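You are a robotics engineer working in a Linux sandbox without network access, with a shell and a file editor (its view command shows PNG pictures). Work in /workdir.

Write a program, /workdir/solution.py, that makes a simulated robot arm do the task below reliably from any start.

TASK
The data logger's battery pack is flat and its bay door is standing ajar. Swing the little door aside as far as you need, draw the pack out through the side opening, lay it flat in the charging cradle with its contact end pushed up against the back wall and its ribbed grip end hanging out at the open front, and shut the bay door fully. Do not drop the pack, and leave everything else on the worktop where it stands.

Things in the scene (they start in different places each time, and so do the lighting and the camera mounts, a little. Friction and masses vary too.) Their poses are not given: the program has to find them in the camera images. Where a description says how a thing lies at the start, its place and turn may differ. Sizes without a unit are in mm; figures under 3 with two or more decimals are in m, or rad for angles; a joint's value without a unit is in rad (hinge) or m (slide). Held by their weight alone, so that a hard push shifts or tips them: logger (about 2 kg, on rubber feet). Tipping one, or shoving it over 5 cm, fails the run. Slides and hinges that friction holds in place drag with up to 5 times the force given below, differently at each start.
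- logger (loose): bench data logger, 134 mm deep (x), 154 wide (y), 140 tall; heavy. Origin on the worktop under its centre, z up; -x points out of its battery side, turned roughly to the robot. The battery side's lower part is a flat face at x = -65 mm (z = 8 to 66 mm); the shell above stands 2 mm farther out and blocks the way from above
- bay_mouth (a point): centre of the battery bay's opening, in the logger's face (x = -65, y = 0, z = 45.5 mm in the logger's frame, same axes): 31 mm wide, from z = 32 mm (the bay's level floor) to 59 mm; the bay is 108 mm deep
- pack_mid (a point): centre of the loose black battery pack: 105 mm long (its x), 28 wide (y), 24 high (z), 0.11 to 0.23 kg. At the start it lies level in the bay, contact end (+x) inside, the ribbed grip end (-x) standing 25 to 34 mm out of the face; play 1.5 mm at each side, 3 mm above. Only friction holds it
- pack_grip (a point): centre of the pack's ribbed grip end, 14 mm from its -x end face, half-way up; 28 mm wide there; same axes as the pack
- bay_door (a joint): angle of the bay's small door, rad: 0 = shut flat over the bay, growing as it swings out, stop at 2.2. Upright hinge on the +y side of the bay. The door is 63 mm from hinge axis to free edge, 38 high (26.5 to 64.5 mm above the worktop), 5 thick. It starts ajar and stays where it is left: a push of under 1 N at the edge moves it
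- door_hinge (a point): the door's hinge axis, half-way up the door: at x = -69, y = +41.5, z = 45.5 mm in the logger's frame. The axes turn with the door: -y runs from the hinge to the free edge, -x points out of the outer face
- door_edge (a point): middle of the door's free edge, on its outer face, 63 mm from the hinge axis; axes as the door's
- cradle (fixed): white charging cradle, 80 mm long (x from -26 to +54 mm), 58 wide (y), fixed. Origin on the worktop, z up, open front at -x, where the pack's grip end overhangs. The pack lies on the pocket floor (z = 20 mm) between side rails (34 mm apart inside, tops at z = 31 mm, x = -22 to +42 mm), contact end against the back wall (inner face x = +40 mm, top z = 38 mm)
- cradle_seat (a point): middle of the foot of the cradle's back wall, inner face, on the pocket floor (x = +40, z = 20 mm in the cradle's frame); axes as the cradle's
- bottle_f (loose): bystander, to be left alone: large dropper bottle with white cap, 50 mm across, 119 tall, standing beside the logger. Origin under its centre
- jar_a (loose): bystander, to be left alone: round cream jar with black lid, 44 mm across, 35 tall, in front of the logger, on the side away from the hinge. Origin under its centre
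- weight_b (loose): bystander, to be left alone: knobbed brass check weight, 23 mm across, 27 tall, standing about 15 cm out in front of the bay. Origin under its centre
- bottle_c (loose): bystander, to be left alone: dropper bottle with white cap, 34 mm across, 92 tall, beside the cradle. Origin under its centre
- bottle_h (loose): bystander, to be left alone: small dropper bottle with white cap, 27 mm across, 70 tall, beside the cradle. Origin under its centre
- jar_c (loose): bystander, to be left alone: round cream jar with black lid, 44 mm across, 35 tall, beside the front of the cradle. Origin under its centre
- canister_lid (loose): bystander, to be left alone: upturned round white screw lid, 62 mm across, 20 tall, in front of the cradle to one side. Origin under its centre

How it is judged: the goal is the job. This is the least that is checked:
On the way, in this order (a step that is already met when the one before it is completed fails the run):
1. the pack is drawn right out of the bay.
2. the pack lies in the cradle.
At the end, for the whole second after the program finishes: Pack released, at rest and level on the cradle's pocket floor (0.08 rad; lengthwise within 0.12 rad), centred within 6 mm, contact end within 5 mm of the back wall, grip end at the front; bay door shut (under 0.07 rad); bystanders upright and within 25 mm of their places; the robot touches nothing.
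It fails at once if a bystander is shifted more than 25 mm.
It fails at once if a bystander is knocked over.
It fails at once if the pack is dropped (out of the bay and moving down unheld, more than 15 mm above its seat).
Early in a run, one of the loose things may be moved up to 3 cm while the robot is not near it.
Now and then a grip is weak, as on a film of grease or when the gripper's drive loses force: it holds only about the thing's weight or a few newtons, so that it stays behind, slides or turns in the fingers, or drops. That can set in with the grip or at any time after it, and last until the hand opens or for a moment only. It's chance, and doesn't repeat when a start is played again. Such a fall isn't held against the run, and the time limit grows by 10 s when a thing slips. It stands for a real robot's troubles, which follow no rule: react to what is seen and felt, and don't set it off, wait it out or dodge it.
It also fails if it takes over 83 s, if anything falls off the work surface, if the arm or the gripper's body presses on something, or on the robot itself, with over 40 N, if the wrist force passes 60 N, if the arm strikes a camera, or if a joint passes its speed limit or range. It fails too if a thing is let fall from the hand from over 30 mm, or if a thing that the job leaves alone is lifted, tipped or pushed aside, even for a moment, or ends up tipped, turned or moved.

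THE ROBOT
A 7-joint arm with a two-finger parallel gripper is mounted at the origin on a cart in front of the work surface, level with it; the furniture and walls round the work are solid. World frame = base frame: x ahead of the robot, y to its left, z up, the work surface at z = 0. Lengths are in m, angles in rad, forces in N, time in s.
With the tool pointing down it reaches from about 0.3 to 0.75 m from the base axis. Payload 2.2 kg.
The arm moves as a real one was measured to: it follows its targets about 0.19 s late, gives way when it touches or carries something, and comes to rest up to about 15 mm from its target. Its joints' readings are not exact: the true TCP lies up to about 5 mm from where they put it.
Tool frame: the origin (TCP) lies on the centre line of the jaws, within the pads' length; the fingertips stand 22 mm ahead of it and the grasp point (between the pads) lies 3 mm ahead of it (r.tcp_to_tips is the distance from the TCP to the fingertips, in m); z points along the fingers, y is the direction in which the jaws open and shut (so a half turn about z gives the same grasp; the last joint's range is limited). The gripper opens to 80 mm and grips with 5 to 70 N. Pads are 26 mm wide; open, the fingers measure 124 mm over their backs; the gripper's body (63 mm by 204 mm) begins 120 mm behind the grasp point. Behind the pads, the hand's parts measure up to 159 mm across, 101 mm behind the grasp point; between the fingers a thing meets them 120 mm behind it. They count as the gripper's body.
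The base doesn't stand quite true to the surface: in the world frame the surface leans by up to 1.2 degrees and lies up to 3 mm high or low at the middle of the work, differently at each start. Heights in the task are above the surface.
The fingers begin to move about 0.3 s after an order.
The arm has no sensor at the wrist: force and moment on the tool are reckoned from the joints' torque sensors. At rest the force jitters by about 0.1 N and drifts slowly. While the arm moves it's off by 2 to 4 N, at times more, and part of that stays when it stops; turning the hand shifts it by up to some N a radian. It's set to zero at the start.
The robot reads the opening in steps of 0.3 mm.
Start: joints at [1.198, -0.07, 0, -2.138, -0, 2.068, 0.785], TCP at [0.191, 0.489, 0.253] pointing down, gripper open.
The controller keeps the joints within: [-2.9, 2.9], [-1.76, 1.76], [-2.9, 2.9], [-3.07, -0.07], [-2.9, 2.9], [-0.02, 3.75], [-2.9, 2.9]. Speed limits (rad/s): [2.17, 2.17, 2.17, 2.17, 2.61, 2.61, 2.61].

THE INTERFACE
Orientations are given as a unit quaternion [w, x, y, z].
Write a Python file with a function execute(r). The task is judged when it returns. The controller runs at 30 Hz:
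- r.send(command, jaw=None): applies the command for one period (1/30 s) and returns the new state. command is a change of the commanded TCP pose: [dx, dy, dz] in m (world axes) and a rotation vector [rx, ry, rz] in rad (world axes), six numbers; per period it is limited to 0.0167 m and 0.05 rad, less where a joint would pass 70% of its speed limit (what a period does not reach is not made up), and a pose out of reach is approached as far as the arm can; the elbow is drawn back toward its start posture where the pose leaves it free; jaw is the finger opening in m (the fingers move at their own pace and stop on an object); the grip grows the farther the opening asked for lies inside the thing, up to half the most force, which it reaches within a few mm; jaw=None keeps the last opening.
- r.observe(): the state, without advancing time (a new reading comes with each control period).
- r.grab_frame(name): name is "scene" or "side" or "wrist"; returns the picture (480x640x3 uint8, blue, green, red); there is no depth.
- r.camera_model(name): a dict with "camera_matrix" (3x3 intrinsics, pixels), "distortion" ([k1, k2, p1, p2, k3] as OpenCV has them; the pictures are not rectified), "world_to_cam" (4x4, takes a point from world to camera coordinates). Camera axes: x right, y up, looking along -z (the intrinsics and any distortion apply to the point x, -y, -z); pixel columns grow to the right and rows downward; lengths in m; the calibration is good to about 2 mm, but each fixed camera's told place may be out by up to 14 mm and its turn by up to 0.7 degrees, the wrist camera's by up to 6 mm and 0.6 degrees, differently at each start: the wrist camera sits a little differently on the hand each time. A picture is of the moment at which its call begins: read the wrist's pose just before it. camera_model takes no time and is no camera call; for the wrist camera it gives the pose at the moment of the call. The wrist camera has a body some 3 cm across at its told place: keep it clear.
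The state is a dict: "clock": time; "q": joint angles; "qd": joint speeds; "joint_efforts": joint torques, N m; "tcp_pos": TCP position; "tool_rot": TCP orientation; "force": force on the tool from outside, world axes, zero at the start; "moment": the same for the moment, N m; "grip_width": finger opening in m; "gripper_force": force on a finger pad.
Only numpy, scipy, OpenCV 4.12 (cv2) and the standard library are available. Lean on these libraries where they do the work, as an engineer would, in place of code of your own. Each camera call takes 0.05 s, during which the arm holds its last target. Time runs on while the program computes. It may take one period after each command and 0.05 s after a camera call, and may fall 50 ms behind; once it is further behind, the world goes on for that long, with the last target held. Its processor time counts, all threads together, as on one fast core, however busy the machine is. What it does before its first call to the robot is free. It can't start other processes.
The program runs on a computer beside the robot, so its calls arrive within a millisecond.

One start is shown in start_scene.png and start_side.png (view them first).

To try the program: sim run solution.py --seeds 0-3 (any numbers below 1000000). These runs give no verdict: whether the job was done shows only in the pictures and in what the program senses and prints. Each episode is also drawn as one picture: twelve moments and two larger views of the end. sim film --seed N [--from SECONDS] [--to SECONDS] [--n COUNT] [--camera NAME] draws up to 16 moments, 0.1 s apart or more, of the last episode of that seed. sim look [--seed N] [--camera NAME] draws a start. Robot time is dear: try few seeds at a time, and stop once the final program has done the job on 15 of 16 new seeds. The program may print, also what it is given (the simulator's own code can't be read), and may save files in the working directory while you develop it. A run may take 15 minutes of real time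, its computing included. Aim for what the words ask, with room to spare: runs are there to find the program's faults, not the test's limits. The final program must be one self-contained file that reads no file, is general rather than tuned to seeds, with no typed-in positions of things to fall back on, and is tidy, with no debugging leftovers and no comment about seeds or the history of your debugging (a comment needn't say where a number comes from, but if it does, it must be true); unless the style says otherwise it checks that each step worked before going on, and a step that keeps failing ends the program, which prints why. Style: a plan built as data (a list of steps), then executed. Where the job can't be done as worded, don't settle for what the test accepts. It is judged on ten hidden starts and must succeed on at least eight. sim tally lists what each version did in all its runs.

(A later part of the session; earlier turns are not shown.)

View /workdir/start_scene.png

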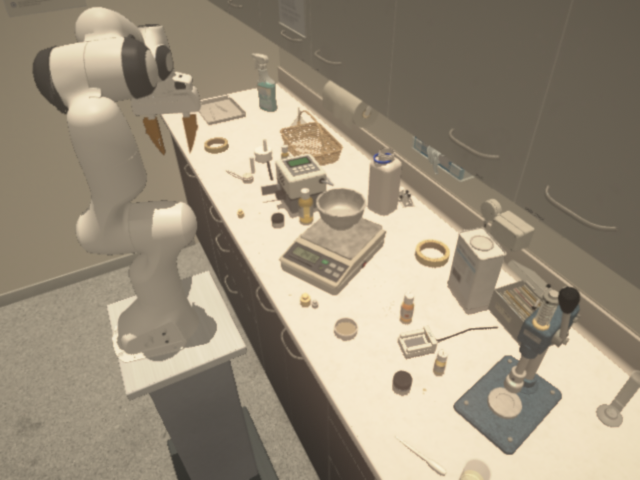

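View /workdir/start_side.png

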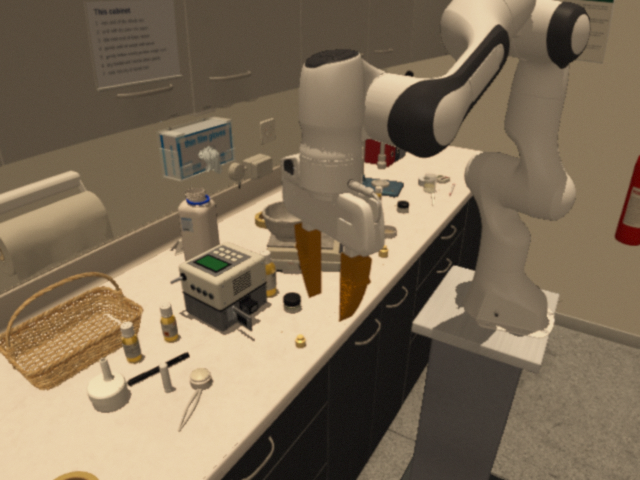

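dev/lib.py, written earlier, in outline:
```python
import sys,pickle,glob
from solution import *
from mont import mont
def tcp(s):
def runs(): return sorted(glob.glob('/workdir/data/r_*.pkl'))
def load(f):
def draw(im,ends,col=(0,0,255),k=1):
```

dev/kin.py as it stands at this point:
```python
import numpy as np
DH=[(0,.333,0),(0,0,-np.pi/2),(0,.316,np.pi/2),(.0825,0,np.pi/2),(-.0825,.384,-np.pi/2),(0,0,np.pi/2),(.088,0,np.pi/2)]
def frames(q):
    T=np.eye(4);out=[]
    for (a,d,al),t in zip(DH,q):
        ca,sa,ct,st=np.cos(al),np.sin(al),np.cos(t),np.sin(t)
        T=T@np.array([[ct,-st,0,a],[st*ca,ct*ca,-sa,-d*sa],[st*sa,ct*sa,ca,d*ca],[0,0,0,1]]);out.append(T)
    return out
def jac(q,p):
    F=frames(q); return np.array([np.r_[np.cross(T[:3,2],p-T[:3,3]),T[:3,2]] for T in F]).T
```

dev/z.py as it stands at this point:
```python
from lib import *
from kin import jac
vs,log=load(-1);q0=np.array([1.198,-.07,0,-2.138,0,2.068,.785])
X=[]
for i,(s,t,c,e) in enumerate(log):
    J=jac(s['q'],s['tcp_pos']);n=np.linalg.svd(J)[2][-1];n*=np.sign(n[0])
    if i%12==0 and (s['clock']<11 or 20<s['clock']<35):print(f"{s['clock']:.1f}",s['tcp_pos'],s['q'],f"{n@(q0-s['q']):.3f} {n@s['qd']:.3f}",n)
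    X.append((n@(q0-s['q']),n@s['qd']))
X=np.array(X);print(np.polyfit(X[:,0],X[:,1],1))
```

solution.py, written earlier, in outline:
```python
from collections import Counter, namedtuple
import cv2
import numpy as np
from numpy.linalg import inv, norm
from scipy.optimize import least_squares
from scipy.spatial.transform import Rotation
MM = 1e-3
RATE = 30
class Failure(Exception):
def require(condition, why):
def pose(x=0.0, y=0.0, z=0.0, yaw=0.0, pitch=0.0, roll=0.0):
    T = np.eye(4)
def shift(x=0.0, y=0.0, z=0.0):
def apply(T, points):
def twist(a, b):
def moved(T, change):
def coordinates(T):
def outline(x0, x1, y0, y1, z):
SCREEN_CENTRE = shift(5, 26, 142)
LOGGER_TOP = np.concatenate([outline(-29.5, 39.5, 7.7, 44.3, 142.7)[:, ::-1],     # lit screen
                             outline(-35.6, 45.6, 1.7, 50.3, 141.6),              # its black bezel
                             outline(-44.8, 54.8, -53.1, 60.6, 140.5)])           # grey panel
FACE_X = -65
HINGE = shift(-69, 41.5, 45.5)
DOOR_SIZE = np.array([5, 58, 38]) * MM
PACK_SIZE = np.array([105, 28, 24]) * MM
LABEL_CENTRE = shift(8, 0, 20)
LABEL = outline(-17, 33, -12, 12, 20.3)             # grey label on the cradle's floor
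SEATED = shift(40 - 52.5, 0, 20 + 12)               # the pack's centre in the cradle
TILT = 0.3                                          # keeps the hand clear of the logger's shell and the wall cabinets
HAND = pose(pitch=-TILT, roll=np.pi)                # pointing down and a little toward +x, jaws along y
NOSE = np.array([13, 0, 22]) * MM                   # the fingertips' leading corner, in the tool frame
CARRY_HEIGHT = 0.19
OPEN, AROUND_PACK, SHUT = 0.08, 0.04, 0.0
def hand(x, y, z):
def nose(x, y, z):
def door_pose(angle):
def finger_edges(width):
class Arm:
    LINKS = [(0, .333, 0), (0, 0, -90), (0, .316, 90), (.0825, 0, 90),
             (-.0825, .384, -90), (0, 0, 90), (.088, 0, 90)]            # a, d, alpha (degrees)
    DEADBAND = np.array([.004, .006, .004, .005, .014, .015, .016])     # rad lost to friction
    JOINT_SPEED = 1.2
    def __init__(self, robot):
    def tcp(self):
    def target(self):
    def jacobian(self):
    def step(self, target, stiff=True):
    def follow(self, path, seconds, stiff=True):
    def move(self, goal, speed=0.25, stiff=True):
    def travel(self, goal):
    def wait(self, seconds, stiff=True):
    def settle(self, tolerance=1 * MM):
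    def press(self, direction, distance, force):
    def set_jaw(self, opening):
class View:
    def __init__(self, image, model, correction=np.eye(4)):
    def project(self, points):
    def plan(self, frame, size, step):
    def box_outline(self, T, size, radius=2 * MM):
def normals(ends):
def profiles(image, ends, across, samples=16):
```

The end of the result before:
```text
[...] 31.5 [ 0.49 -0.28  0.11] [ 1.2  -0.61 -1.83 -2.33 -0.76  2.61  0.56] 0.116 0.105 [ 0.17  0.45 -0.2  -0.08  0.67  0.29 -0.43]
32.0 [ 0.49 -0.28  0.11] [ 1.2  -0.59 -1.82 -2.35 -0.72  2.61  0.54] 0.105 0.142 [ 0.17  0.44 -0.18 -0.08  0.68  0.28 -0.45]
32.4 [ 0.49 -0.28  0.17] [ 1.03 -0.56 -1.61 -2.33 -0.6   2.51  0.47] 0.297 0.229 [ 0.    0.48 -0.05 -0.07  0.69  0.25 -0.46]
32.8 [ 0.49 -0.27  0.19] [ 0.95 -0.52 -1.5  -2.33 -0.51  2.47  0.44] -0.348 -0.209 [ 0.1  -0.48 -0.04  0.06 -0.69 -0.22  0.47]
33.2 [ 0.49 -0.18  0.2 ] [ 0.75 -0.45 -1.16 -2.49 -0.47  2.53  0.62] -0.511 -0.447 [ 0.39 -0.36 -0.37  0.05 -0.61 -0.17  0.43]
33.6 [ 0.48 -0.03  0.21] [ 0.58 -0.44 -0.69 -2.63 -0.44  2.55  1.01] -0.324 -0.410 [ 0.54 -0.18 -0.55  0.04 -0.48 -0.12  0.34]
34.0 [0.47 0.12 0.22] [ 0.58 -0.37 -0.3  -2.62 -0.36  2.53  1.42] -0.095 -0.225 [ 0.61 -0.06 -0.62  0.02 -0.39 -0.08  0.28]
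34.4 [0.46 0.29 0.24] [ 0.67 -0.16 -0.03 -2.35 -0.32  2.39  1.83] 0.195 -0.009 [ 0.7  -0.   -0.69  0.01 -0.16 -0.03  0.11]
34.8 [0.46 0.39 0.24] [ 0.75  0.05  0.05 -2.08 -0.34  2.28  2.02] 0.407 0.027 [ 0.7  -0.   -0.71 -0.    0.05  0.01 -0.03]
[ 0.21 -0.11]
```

```bash
cd /workdir; cat > dev/z.py <<'E'
from lib import *
from kin import jac
vs,log=load(-1);q0=np.array([1.198,-.07,0,-2.138,0,2.068,.785])
A=[];b=[]
for i,(s,t,c,e) in enumerate(log[:-6]):
    q=s['q']+.19*s['qd'];s2=log[i+5][0]
    J=jac(s['q'],s['tcp_pos']);n=np.linalg.svd(J)[2][-1];n*=np.sign(n[0])
    A.append(n*(q0-s['q']));b.append(n@s['qd'])
A=np.array(A);b=np.array(b);x=np.linalg.lstsq(A,b,rcond=None)[0];print(x,np.std(A@x-b),np.std(b))
E
python3 dev/z.py
```

```text
[-0.03 -0.83  0.65  4.65  1.75  2.13 -0.37] 0.06332860972972482 0.18655710269208028
```

```bash
cd /workdir; cat > dev/null.py <<'E'
from lib import *
from kin import *
q0=np.array([1.198,-.07,0,-2.138,0,2.068,.785])
def FK(q): return frames(q)[-1]@pose(0,0,.2903,-np.pi/4)
def follow(q,Ts,w):
    out=[]
    for T in Ts:
        F=FK(q);J=jac(q,F[:3,3]);Ji=J.T@inv(J@J.T+1e-5*np.eye(6))
        q=q+Ji@twist(F,T)+(np.eye(7)-Ji@J)@(w*(q0-q))/30;out.append(q)
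    return np.array(out)
if __name__=='__main__':
  vs,log=load(0);Q=np.array([l[0]['q'] for l in log]);Ts=[tcp(l[0]) for l in log]
  def res(w):
    return np.concatenate([(follow(Q[a],Ts[a:a+60],np.array([w[0],w[0],w[1],w[0],w[2],w[0],w[3]]))-Q[a:a+60])[::10].ravel() for a in range(0,len(Q)-60,90)])
  o=least_squares(res,[0,.7,1,0],max_nfev=8);print(o.x,np.std(o.fun))
  w=o.x;w=np.array([w[0],w[0],w[1],w[0],w[2],w[0],w[3]]);S=follow(Q[0],Ts,w)
  for i in range(0,len(Q),60):print(Q[i],S[i])
E
python3 dev/null.py
```

```text
[-0.03  0.68  0.7  -0.15] 0.01011472914609765
[ 1.2  -0.07 -0.   -2.14 -0.    2.07  0.79] [ 1.2  -0.07 -0.   -2.14 -0.    2.07  0.79]
[ 0.53 -1.05 -0.38 -2.84 -0.36  1.96  0.6 ] [ 0.51 -1.04 -0.36 -2.84 -0.34  1.97  0.58]
[ 0.12 -0.1  -0.98 -2.12  0.18  2.26 -0.18] [ 0.11 -0.1  -0.97 -2.12  0.18  2.26 -0.18]
[-0.22  0.25 -0.3  -2.3   0.62  2.71 -0.41] [-0.25  0.25 -0.28 -2.3   0.6   2.72 -0.4 ]
[-0.15 -0.32  0.38 -2.6   0.07  2.59  1.03] [-0.14 -0.32  0.37 -2.6   0.06  2.59  1.04]
[ 0.44  0.23  0.44 -1.86 -0.45  2.16  2.17] [ 0.4   0.24  0.48 -1.86 -0.46  2.16  2.18]
[ 0.69  0.19  0.14 -2.27 -0.55  2.55  2.3 ] [ 0.65  0.19  0.18 -2.27 -0.56  2.55  2.31]
[ 0.86  0.39  0.01 -2.06 -0.5   2.54  2.31] [ 0.84  0.39  0.04 -2.05 -0.52  2.54  2.32]
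[ 0.87  0.32 -0.08 -2.14 -0.45  2.57  2.2 ] [ 0.84  0.32 -0.04 -2.14 -0.47  2.57  2.21]
[ 0.92  0.39 -0.13 -2.13 -0.45  2.64  2.21] [ 0.88  0.39 -0.1  -2.13 -0.47  2.63  2.23]
[ 1.07  0.28 -0.14 -2.26 -0.5   2.61  2.39] [ 1.04  0.28 -0.11 -2.26 -0.51  2.6   2.41]
[ 0.63 -0.48 -0.51 -2.75 -0.54  2.56  1.4 ] [ 0.59 -0.47 -0.47 -2.76 -0.51  2.57  1.38]
[ 1.43 -0.29 -2.04 -2.4  -0.19  2.76  0.17] [ 0.33  0.21 -0.88 -2.36  0.7   2.65 -0.46]
[ 1.51 -0.51 -2.16 -2.35 -0.57  2.79  0.41] [-0.26  0.27 -0.26 -2.34  0.71  2.75 -0.51]
[ 1.52 -0.59 -2.18 -2.33 -0.76  2.8   0.54] [-0.54  0.31  0.02 -2.34  0.62  2.84 -0.45]
[ 1.48 -0.67 -2.11 -2.27 -0.86  2.71  0.62] [-0.65  0.32  0.14 -2.31  0.47  2.83 -0.32]
[ 0.95 -0.52 -1.5  -2.33 -0.51  2.47  0.44] [-0.69 -0.04  0.12 -2.34  0.35  2.51 -0.16]
[ 0.75  0.05  0.05 -2.08 -0.34  2.28  2.02] [-0.32  0.13  1.15 -2.07 -0.49  2.24  2.12]
[ 0.85  0.23 -0.02 -2.19 -0.47  2.54  2.24] [ 0.36  0.26  0.48 -2.18 -0.65  2.48  2.36]
[ 0.88  0.33 -0.09 -2.17 -0.49  2.62  2.25] [ 0.65  0.34  0.15 -2.16 -0.61  2.59  2.33]
[ 0.9   0.34 -0.12 -2.16 -0.45  2.63  2.2 ] [ 0.77  0.34  0.01 -2.15 -0.53  2.61  2.25]
[ 0.98  0.21 -0.12 -2.21 -0.43  2.53  2.24] [ 0.88  0.21 -0.02 -2.2  -0.47  2.52  2.26]
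```

```bash
cd /workdir; cat > dev/mini2.py <<'E'
from lib import *
import solution
from kin import *
q0=np.array([1.198,-.07,0,-2.138,0,2.068,.785]);W=np.array([0,0,.7,0,.7,0,0])
def FK(q): return frames(q)[-1]@pose(0,0,.2903,-np.pi/4)
class Mini:
    def __init__(s,k=1):
        s.q=q0.copy();s.qc=q0.copy();s.qd=np.zeros(7);s.t=0;s.T=FK(q0);s.h=[q0]*3
        s.d=np.array([.004,.007,.004,.0055,.016,.017,.018]);s.b=np.array([.13,.17,.12,.15,.125,.125,.13]);s.m=np.array([.012,.017,.012,.013,.002,.004,.002])*k
    def observe(s):
        T=FK(s.q);return dict(clock=s.t,q=s.q.copy(),qd=s.qd.copy(),tcp_pos=T[:3,3],tool_rot=Rotation.from_matrix(T[:3,:3]).as_quat(scalar_first=True),force=np.zeros(3),grip_width=.08,gripper_force=0)
    def send(s,c,jaw=None):
        s.T=moved(s.T,c)
        for k in range(2):
            F=FK(s.qc);J=jac(s.qc,F[:3,3]);Ji=np.linalg.pinv(J)
            s.qc=s.qc+Ji@twist(F,s.T)+(k==0)*(np.eye(7)-Ji@J)@(-W*s.qc)/30
        s.h=s.h[1:]+[s.qc]
        for k in range(16):
            dt=1/480;qc=s.h[1] if k<16 else s.h[2]
            v=s.qd+dt*(qc-s.q-s.b*s.qd)/s.m;f=dt*s.d/s.m
            s.qd=np.sign(v)*np.maximum(np.abs(v)-f,0);s.q=s.q+dt*s.qd
        s.t+=1/30;return s.observe()
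if __name__=='__main__':
    vs,log=load(0);r=Mini();arm=Arm(r);E=[]
    for s,t,c,e in log[:530]:
        arm.step(t);E.append((s['clock'],e,twist(arm.tcp,arm.targets[2])))
    for t,a,b in E[330:520:4]:print(f'{t:.2f}',a*1000,b*1000)
E
python3 dev/mini2.py
```

```text
11.28 [-3.17  6.05  1.81  3.   -3.34  8.34] [ 0.53  0.54 -0.35  0.78 -1.15 -1.2 ]
11.42 [ 0.41  1.41  1.25  3.47 -0.99 -2.17] [ 0.21  0.75 -0.15  2.81  1.14 -1.8 ]
11.60 [  2.75  -2.19  -0.16   3.38   3.65 -10.66] [-1.22  0.4  -0.34 -0.22  4.62 -1.87]
11.73 [-4.8  -0.3  -2.19 -2.22  8.93 -0.15] [-3.83  0.75 -0.43 -5.3   7.23  0.06]
11.87 [-9.06 -0.14 -2.3  -2.96  7.33  1.89] [-4.14  0.46 -0.61 -6.06  5.31  4.31]
12.00 [-5.37 -0.74  0.72 -3.94  0.73  4.23] [-1.78  1.68  0.37 -1.25  0.09  9.31]
12.13 [ 0.32  0.46  2.78  2.66 -3.54  0.62] [ 1.16  2.35  1.82  4.48 -2.88  5.04]
12.27 [ 0.89 -0.12  0.31  2.34  1.09 -2.07] [ 1.3   0.29  1.3   1.77  0.01 -0.52]
12.40 [-1.77  0.09 -2.14 -2.18  6.59  0.1 ] [-0.25 -1.48  0.53 -4.99  4.3  -2.21]
12.53 [-1.82  1.5  -5.98 -4.28  5.01  0.04] [ -1.81  -2.41  -2.96 -10.45   7.24  -2.09]
12.67 [ 0.15  1.3  -6.75 -4.96  3.2  -2.93] [ -1.75  -2.35  -4.23 -10.01   6.85  -2.18]
12.80 [ 1.79  0.99 -2.79 -4.79 -0.42 -2.24] [ 0.47  0.83 -1.    1.61 -2.64 -0.86]
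12.93 [ 3.5   4.5   3.39  5.13 -7.73  0.16] [ 2.    0.85  2.81  8.62 -6.15 -2.29]
13.07 [ 2.66  4.07  0.81 -0.22 -1.65 -1.78] [ 2.09 -2.37  0.61  2.17 -1.02 -7.66]
13.20 [  2.01   1.02  -4.64 -11.13   6.    -4.39] [ 1.3  -5.86 -3.19 -9.72  3.78 -6.99]
13.33 [ 3.43  1.53 -5.06 -8.88  4.76 -2.35] [  0.73  -6.3   -4.2  -11.65   4.98  -3.49]
13.47 [ 4.97  3.49 -2.48 -3.37  1.16 -0.11] [  0.71  -6.21  -3.42 -10.9    4.45  -2.22]
13.60 [ 5.23  3.02 -1.71 -4.71  1.49 -0.41] [ 0.81 -5.98 -2.55 -9.96  3.74 -3.35]
13.73 [ 4.17  2.11 -1.93 -5.33  2.37 -2.21] [ 0.3  -5.28 -2.18 -9.59  4.14 -2.85]
13.87 [ 2.5   2.12 -1.7  -4.76  2.89 -0.85] [-0.99 -3.98 -2.03 -8.74  5.77 -2.61]
14.00 [ 0.36  2.14 -1.02 -3.89  4.07  1.02] [-1.54 -2.3  -1.57 -7.53  5.55 -1.01]
14.13 [-0.49  1.54 -0.65 -3.36  3.4   0.56] [-1.37 -1.81 -1.43 -5.41  4.5  -2.16]
14.27 [-1.25  0.6   0.17 -2.5   2.1  -0.59] [-1.39  0.93 -0.36  0.17  2.61 -5.06]
14.40 [-6.15 -5.41  3.26 -2.25  4.43 -1.41] [-1.83  2.36  2.83  6.09 -0.24 -3.46]
14.53 [-9.69 -8.1   3.34 -1.84  7.17 -1.  ] [-1.35  2.89  3.76  7.94 -1.95 -0.66]
14.67 [-7.79 -5.81 -0.14 -2.87  7.91  1.25] [ 0.12  1.55  1.43  3.04 -0.91  3.87]
14.80 [-2.44 -1.37 -2.44 -3.03  4.09  1.39] [ 2.29  0.29 -2.73 -1.61 -0.34 -2.56]
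14.93 [-1.54 -2.52  2.9   0.23  0.08 -1.69] [ 1.68 -1.04  0.07  0.28 -1.05 -2.99]
15.07 [-3.79 -4.92  4.44  0.95  1.78 -0.19] [-0.22 -1.54  2.01  0.11  1.24 -1.63]
15.20 [-4.91 -4.29 -1.53 -4.65  8.15  0.62] [-0.98 -1.84 -1.75 -6.39  4.5  -0.92]
15.33 [-2.88 -1.72 -3.88 -5.93  6.67 -0.04] [-0.8  -1.5  -3.11 -6.17  5.03 -0.53]
15.57 [ 1.55  1.72  1.09  2.74 -0.41 -1.42] [-0.42 -1.26 -1.96 -4.61  3.61 -0.64]
15.70 [ 0.88  1.92  0.8   2.92  0.3  -1.57] [-1.37  0.28 -0.02  0.59  1.32 -5.59]
15.83 [ 0.18  3.36 -3.83  4.25  3.5  -2.56] [-1.3   0.69 -0.22  2.67  0.36 -7.31]
15.97 [ 1.73  4.   -7.6   3.28  5.98 -3.27] [-1.11 -0.2  -2.33 -0.63  1.56 -6.57]
16.10 [ 2.73  4.4  -5.15  1.65  1.44  0.65] [-1.69  0.74 -2.15  0.44  1.34 -2.76]
16.23 [ 0.9   4.71 -0.54  4.16 -1.29  2.35] [ 0.03  2.03  0.67  5.49 -1.08  4.74]
16.37 [-0.47  2.83  2.38  6.28 -1.68  2.5 ] [ 0.73  2.7   3.32  8.83 -4.47  1.53]
16.50 [-0.06 -0.85  0.38  2.51  0.92 -1.14] [ 0.81  1.6   2.33  6.49 -3.06  0.52]
16.63 [ 0.04 -1.75 -0.54  0.68  1.54 -1.09] [-0.21 -0.    1.27  1.34  1.11 -1.35]
16.77 [-1.14  0.78 -3.38  2.04  1.44  3.14] [-2.18 -0.49 -1.85 -4.6   5.65 -1.3 ]
16.90 [-1.52  1.35 -5.97 -2.17  0.49  3.17] [-2.33 -0.34 -3.8  -5.71  5.44 -2.79]
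17.03 [ 0.85  0.49 -3.37 -3.66 -4.53 -2.42] [-1.02 -0.23 -2.52 -2.13  1.89 -6.27]
17.17 [  3.74   1.03   1.44   0.57 -10.22  -4.25] [ 1.46  2.09  1.23  8.94 -4.75 -7.28]
17.30 [ 2.85  1.69  2.66  3.37 -9.05 -1.46] [ 1.41  1.62  2.67  7.8  -3.74 -7.69]
17.48 [-2.18 -1.71 -2.22 -3.02  0.57 -0.71] [ 1.18  1.58  2.27  6.32 -3.61 -4.74]
17.62 [-1.54 -2.45 -2.23 -3.    0.62 -2.31] [ 1.    1.51  1.8   5.86 -2.89 -3.48]
17.75 [-1.58 -2.42 -2.25 -2.93  0.72 -2.28] [ 0.98  1.38  1.59  5.11 -2.73 -1.75]
```

```bash
cd /workdir; cat > dev/tune.py <<'E'
from mini2 import *
class A2(Arm):
    def __init__(s,r,P):
        super().__init__(r);s.P=P;s.slack=np.zeros(7);s.expected=s.tcp;s.ev=np.zeros(6);s.E=[]
    def step(self,target,stiff=True):
        Kp,Ki,Kz,fr,gate=self.P
        advance=twist(self.target,target)
        self.ev+=(twist(self.expected,self.targets[-2])-0.14*self.ev)/0.011/RATE
        self.expected=moved(self.expected,self.ev/RATE)
        self.targets=self.targets[1:]+[target]
        error=twist(self.tcp,self.expected);self.E.append(error)
        J=self.jacobian();J_inv=np.linalg.pinv(J)
        self.slack=np.clip(self.slack+J_inv@(advance/0.002+error*Kz),-1,1)
        offset=J@(self.DEADBAND*fr*self.slack)+Kp*error
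        slow=np.exp(-(norm(self.ev[:3])/gate)**2);bound=np.repeat([4*MM,.02],3)
        self.trim+=slow*np.clip(error,-bound,bound)*Ki/RATE
        change=twist(self.command,moved(target,offset+self.trim))
        self.command=moved(self.command,change);self.state=self.robot.send(change,None)
    def move(self,goal,speed=.25):
        start=self.target;change=twist(start,goal);d=max(norm(change[:3]),.4*norm(change[3:]))
        self.follow(lambda u:moved(start,u*change),max(d/speed,3.6*d**.5))
def trial(P,k):
    a=A2(Mini(k),P);L=pose(.55,.38,0,-.25);out=[]
    for i,g in enumerate([(-90,0,240),(-135,0,115),(-94,0,87),(-89,0,54),(-180,0,55),(-180,0,100),(-178,3,90)]):
        if i==2:a.trim+=[.002,-.002,.002,.01,0,.01]
        a.E=[];a.move(L@hand(*g));n=len(a.E);a.wait(1);E=np.array(a.E)*1000
        e=norm(E[:,:3],axis=1);out.append([e[:n].max(),e[n+9],e[n+15:].max(),e[-1],norm(E[-1,3:])])
    return np.mean(out[1:],0)
for P in [(0,0,0,0,.05),(0,2,0,1,.05),(.3,2,30,1,.05),(.3,2,60,1,.05),(.3,2,100,1,.05),(.6,2,60,1,.05),(.6,3,60,1,.05),(.3,3,60,1,.03),(.3,1.5,60,1.2,.05),(.6,2,30,1,.05),(1,3,30,1,.05)]: print(P,trial(P,1),trial(P,1.5))
E
python3 dev/tune.py
```

```text
(0, 0, 0, 0, 0.05) [ 8.34  5.1   5.37  5.18 12.29] [10.14  5.32  5.63  5.32 14.25]
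(0, 2, 0, 1, 0.05) [8.33 6.27 5.33 2.79 5.67] [10.86  7.63  6.5   3.8   7.16]
(0.3, 2, 30, 1, 0.05) [5.13 2.42 2.03 1.05 2.52] [7.27 3.49 3.05 1.47 3.44]
(0.3, 2, 60, 1, 0.05) [4.95 2.12 2.   1.04 2.61] [6.76 3.36 2.76 2.11 4.24]
(0.3, 2, 100, 1, 0.05) [4.8  2.29 1.93 1.09 2.75] [6.55 3.65 2.59 2.02 3.41]
(0.6, 2, 60, 1, 0.05) [4.65 2.07 1.92 0.92 1.84] [5.98 3.4  2.32 1.98 3.33]
(0.6, 3, 60, 1, 0.05) [4.78 1.98 2.12 1.19 2.48] [5.81 3.73 3.03 2.42 3.82]
(0.3, 3, 60, 1, 0.03) [4.86 2.09 2.11 1.31 3.15] [7.27 3.08 2.77 2.17 4.46]
(0.3, 1.5, 60, 1.2, 0.05) [4.96 2.1  2.02 1.18 3.54] [6.67 3.94 2.7  2.2  4.83]
(0.6, 2, 30, 1, 0.05) [4.67 2.26 1.8  0.93 2.3 ] [6.85 3.26 2.53 1.56 2.91]
(1, 3, 30, 1, 0.05) [4.22 2.02 1.57 0.88 2.05] [5.97 2.91 2.18 1.5  3.02]
```

```bash
cd /workdir; cat > dev/null2.py <<'E'
from null import *
W=np.array([0,0,.66,0,.66,0,0])
def seg(A,B,speed,bow=0):
    ch=twist(A,B);d=norm(ch[:3]);n=int(30*max(d/speed,3.6*d**.5))+1
    return [pose(bow*4*s*(1-s))@moved(A,ch*s) for s in [u*u*(3-2*u) for u in np.arange(1,n+1)/n]]
def at(T,z): return pose(z=z-T[2,3])@T
rng=np.random.default_rng(0);lay=[]
for i in range(16):
    l,c=((.36,-.28),(-.26,.35))[i%2]
    lay.append((pose(rng.uniform(.52,.6),l+rng.uniform(-.04,.04),0,rng.uniform(-.33,.0) if l>0 else rng.uniform(-.3,.3)),pose(rng.uniform(.49,.59),c+rng.uniform(-.04,.04),0,rng.uniform(-.33,.3))))
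for speed,bow in((.3,0),(.22,0),(.17,0),(.3,.04),(.22,.04)):
  out=[]
  for L,C in lay:
    A=L@hand(-180,0,55);B=C@hand(-70,-40,112)
    q=follow(q0,seg(FK(q0),A,.1)+[A]*150,W)[-1]
    Q=follow(q,seg(A,at(A,.19),.3)+seg(at(A,.19),at(B,.19),speed,bow)+seg(at(B,.19),B,.3)+[B]*20+seg(B,C@hand(-60,0,45),.1)+[C@hand(-60,0,45)]*60,W)
    out.append((np.abs(Q[:,2]).max(),Q[:,3].min()))
  print(speed,bow,np.array(out)[:,0],np.min(out,0)[1])
E
python3 dev/null2.py
```

```text
0.3 0 [2.11 0.96 0.95 0.65 0.97 0.77 0.96 0.68 0.79 1.   1.41 0.66 2.11 0.76 1.21 0.45] -2.9393707161796723
0.22 0 [1.37 0.96 0.95 0.65 0.95 0.77 0.93 0.68 0.77 1.   1.27 0.66 2.11 0.76 1.12 0.45] -2.9393707161796723
0.17 0 [1.09 0.86 0.84 0.61 0.82 0.71 0.8  0.62 0.68 0.89 1.02 0.66 1.14 0.68 0.94 0.43] -2.9393316640279044
0.3 0.04 [1.21 0.82 0.9  0.63 0.84 0.69 0.91 0.61 0.76 0.88 1.13 0.66 1.34 0.69 1.   0.42] -2.9036951460097797
0.22 0.04 [1.17 0.82 0.9  0.63 0.82 0.69 0.88 0.61 0.75 0.88 1.07 0.66 1.22 0.69 0.95 0.42] -2.9036951460097797
```

```bash
cd /workdir; cat > dev/z.py <<'E'
from lib import *
vs,log=load(0)
for i,T in((11,vs[11].tcp@vs[12].j['held']),(12,vs[12].tcp@vs[12].j['held']),(14,vs[14].j['cradle']@SEATED@shift(2.9,-1,1.3))):
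    v=vs[i];E=v.box_outline(T,PACK_SIZE)
    def lines(x): return v.project(apply(T@pose(*x[:6]),np.concatenate([E,outline(-17+x[6],33+x[7],-11.5-x[8],11.5+x[8],12.2)[:,::-1]])))
    x,s=fit_edges(v.gray,lines,[.002,.002,.002,.01,.003,.003,5,5,1],(14,6,2.5,2.5));print(x*([1000]*6+[1]*3),s)
# bowl rim and scale heights
a=pickle.load(open('data/p1_1.pkl','rb'))[0]
cv2.imwrite('pics/a.png',np.hstack([cv2.resize(View(a[0][3],a[0][2]).image[150:330,240:420],None,fx=5,fy=5,interpolation=cv2.INTER_CUBIC),cv2.resize(View(a[1][3],a[1][2]).image[150:330,220:400],None,fx=5,fy=5,interpolation=cv2.INTER_CUBIC)]))
v=View(a[0][3],a[0][2]);w=View(a[1][3],a[1][2])
cv2.imwrite('pics/b.png',mont([np.hstack([u.plan(pose(.3,-.2,z),(500,400),.001) for u in (v,w)]) for z in (.04,.07,.1,.13)],2))
E
python3 dev/z.py
```

View /workdir/pics/b.png

```text
[-0.31  0.06  0.67 -0.61  0.21  1.1   0.04  0.41 -0.37] [1.   0.88 1.   0.88 1.   1.   1.   1.  ]
[-0.29  0.05  0.81 -1.29  0.    1.29  0.02  0.35 -0.37] [1.   0.88 1.   0.88 1.   1.   1.   1.  ]
[-0.04  0.08  0.02  5.37 -0.31 -0.22 -0.1   0.35 -0.37] [1.   1.   0.88 1.   1.   1.   1.   1.  ]
```

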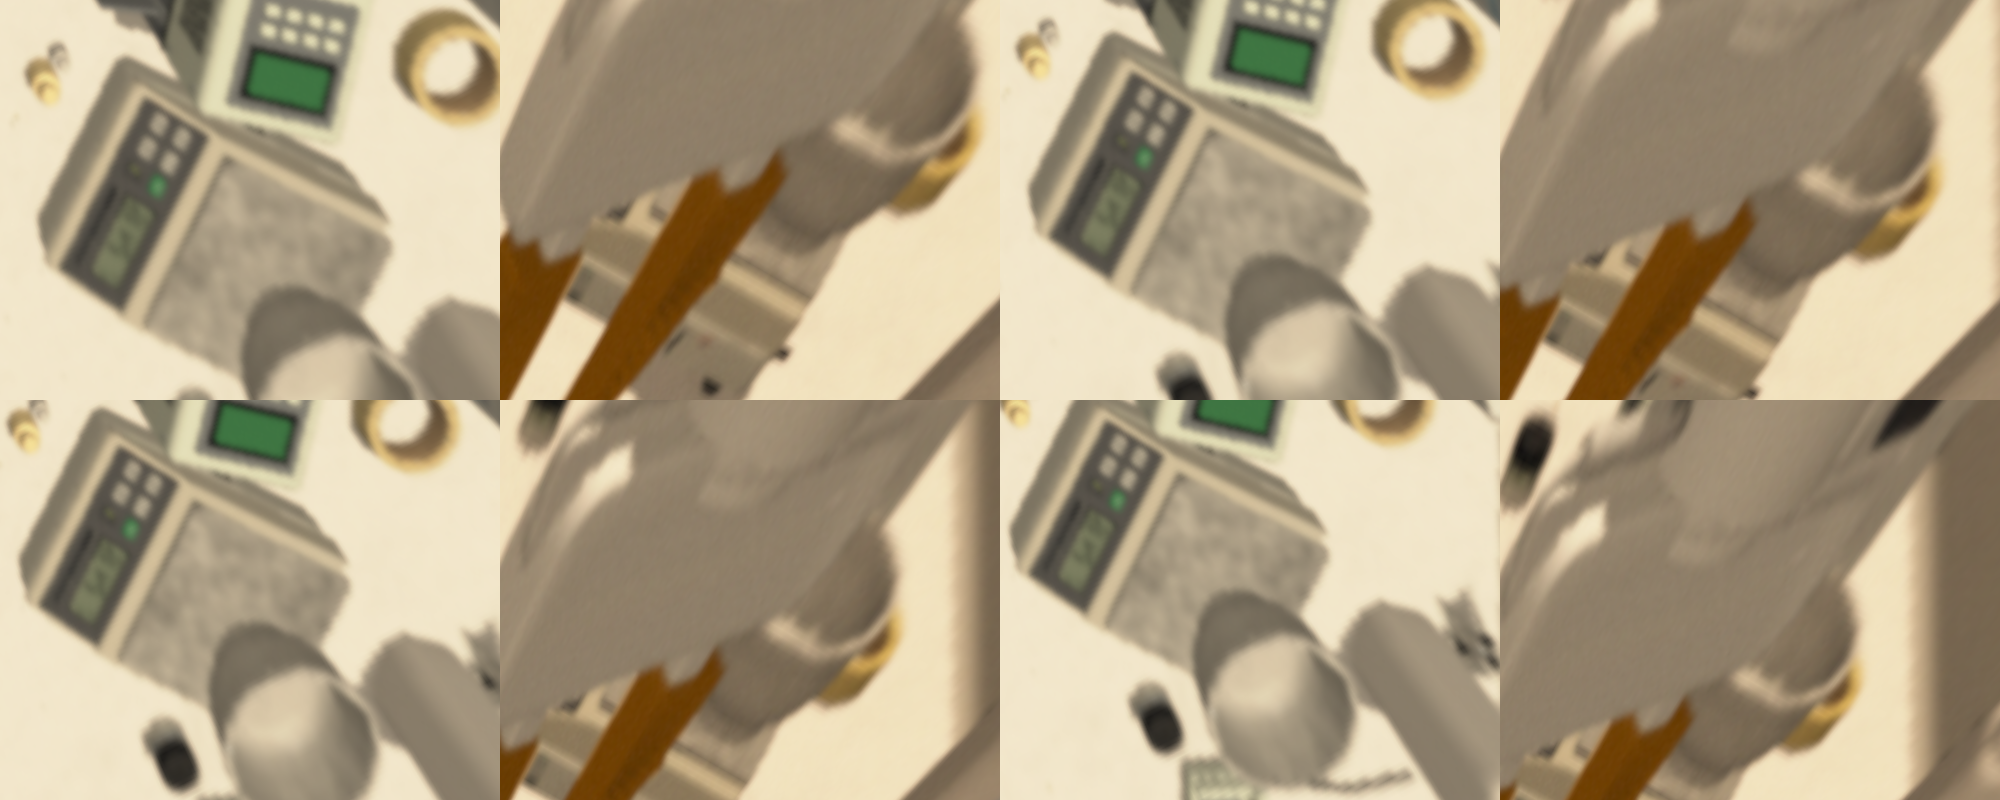

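```bash
cd /workdir; cat > dev/z.py <<'E'
from lib import *
a=pickle.load(open('data/p1_1.pkl','rb'))[0];b=pickle.load(open('data/p2_0.pkl','rb'))[0]
vs=[View(x[3],x[2]) for x in (a[0],a[3],b[1],b[0])]
def g(im):
    for k in range(0,400,50): cv2.line(im,(k,0),(k,400),(0,0,255),1);cv2.line(im,(0,k),(400,k),(0,0,255),1)
    return im
cv2.imwrite('pics/b.png',mont([g(u.plan(pose(.35,-.15,z),(400,400),.001)) for z in (.06,.12,.14,.16) for u in vs],4))
E
python3 dev/z.py
```

View /workdir/pics/b.png

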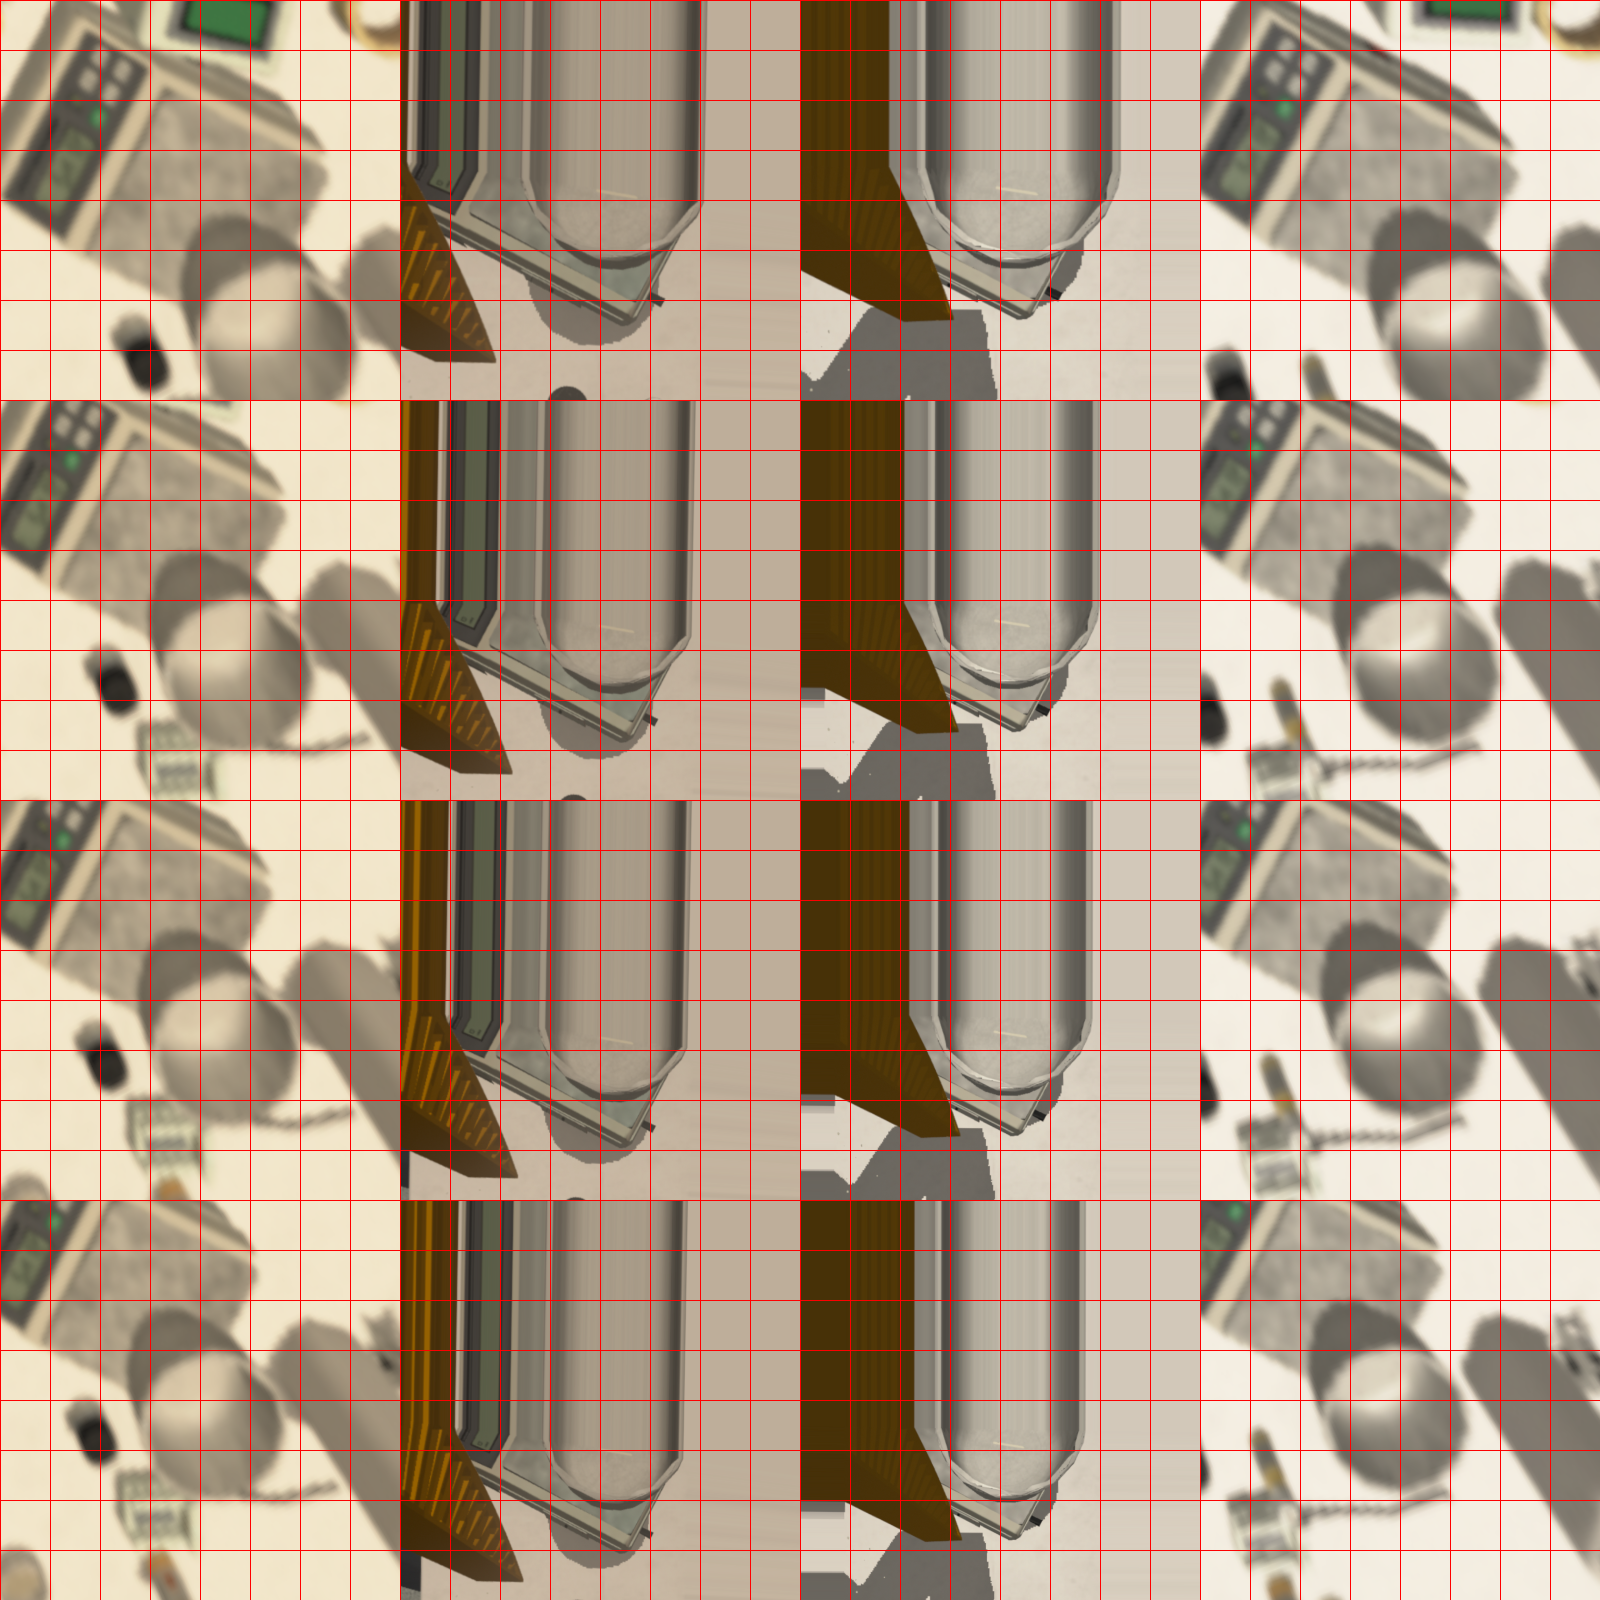

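```bash
cd /workdir; cat > dev/null2.py <<'E'
from null import *
W=np.array([0,0,.66,0,.66,0,0])
def seg(A,B,speed,mid=None,up=0):
    ch=twist(A,B);d=norm(ch[:3]);n=int(30*max(d/speed,3.6*d**.5))+1;bow=0 if mid is None else mid-(A[0,3]+B[0,3])/2
    return [pose(bow*4*s*(1-s))@moved(A,ch*s)@pose(pitch=-up*4*s*(1-s)) for s in [u*u*(3-2*u) for u in np.arange(1,n+1)/n]]
def at(T,z): return pose(z=z-T[2,3])@T
rng=np.random.default_rng(0);lay=[]
for i in range(12):
    l,c=((.36,-.28),(-.26,.35))[i%2]
    lay.append((pose(rng.uniform(.52,.6),l+rng.uniform(-.04,.04),0,rng.uniform(-.33,.0) if l>0 else rng.uniform(-.3,.3)),pose(rng.uniform(.49,.59),c+rng.uniform(-.04,.04),0,rng.uniform(-.33,.3))))
H=.21
for speed,mid,up in((.25,.45,0),(.18,.45,0),(.25,.45,.15),(.25,.45,.3)):
  out=[]
  for L,C in lay:
    S=pose(L[0,3]-.15,-L[1,3],.28)@HAND;V=L@hand(-90,0,240);A=L@hand(-180,0,55);B=C@hand(-70,-40,112);G=C@hand(-60,0,45);G2=C@hand(-70,0,110)
    parts=[seg(FK(q0),S,.3,.45 if L[1,3]>0 else None)+[S]*15+seg(S,V,.3,.5)+[V]*20+seg(V,A,.1)+[A]*200,
      seg(A,at(A,H),.3)+seg(at(A,H),at(B,H),speed,mid,up)+seg(at(B,H),B,.3)+[B]*20+seg(B,G,.1)+[G]*150,
      seg(G,at(G2,.24),.1)+seg(at(G2,.24),V,.3,.5)+[V]*20+seg(V,A,.1)+[A]*60]
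    q=q0;o=[]
    for p in parts: Q=follow(q,p,W);q=Q[-1];o+=[np.abs(Q[:,2]).max()]
    out.append(o)
  print(speed,mid,up);print(np.array(out).T)
E
python3 dev/null2.py
```

```text
0.25 0.45 0
[[0.74 0.64 0.71 0.52 0.76 0.56 0.82 0.65 0.81 0.7  0.73 0.71]
 [1.16 0.99 0.88 0.64 0.95 0.77 0.87 0.7  0.72 0.97 1.21 0.56]
 [0.92 0.76 0.74 0.57 0.75 0.64 0.76 0.64 0.71 0.77 0.92 0.72]]
0.18 0.45 0
[[0.74 0.64 0.71 0.52 0.76 0.56 0.82 0.65 0.81 0.7  0.73 0.71]
 [1.02 0.9  0.8  0.61 0.84 0.73 0.77 0.66 0.64 0.89 0.98 0.54]
 [0.93 0.76 0.75 0.57 0.76 0.64 0.77 0.65 0.71 0.77 0.92 0.72]]
0.25 0.45 0.15
[[0.74 0.64 0.71 0.52 0.76 0.56 0.82 0.65 0.81 0.7  0.73 0.71]
 [1.01 0.77 0.8  0.59 0.79 0.66 0.8  0.62 0.69 0.79 0.95 0.54]
 [0.93 0.76 0.75 0.57 0.76 0.64 0.76 0.65 0.71 0.77 0.92 0.72]]
0.25 0.45 0.3
[[0.74 0.64 0.71 0.52 0.76 0.56 0.82 0.65 0.81 0.7  0.73 0.71]
 [0.88 0.64 0.74 0.55 0.69 0.58 0.73 0.57 0.65 0.68 0.79 0.52]
 [0.93 0.76 0.75 0.57 0.76 0.64 0.77 0.65 0.71 0.77 0.93 0.72]]
```

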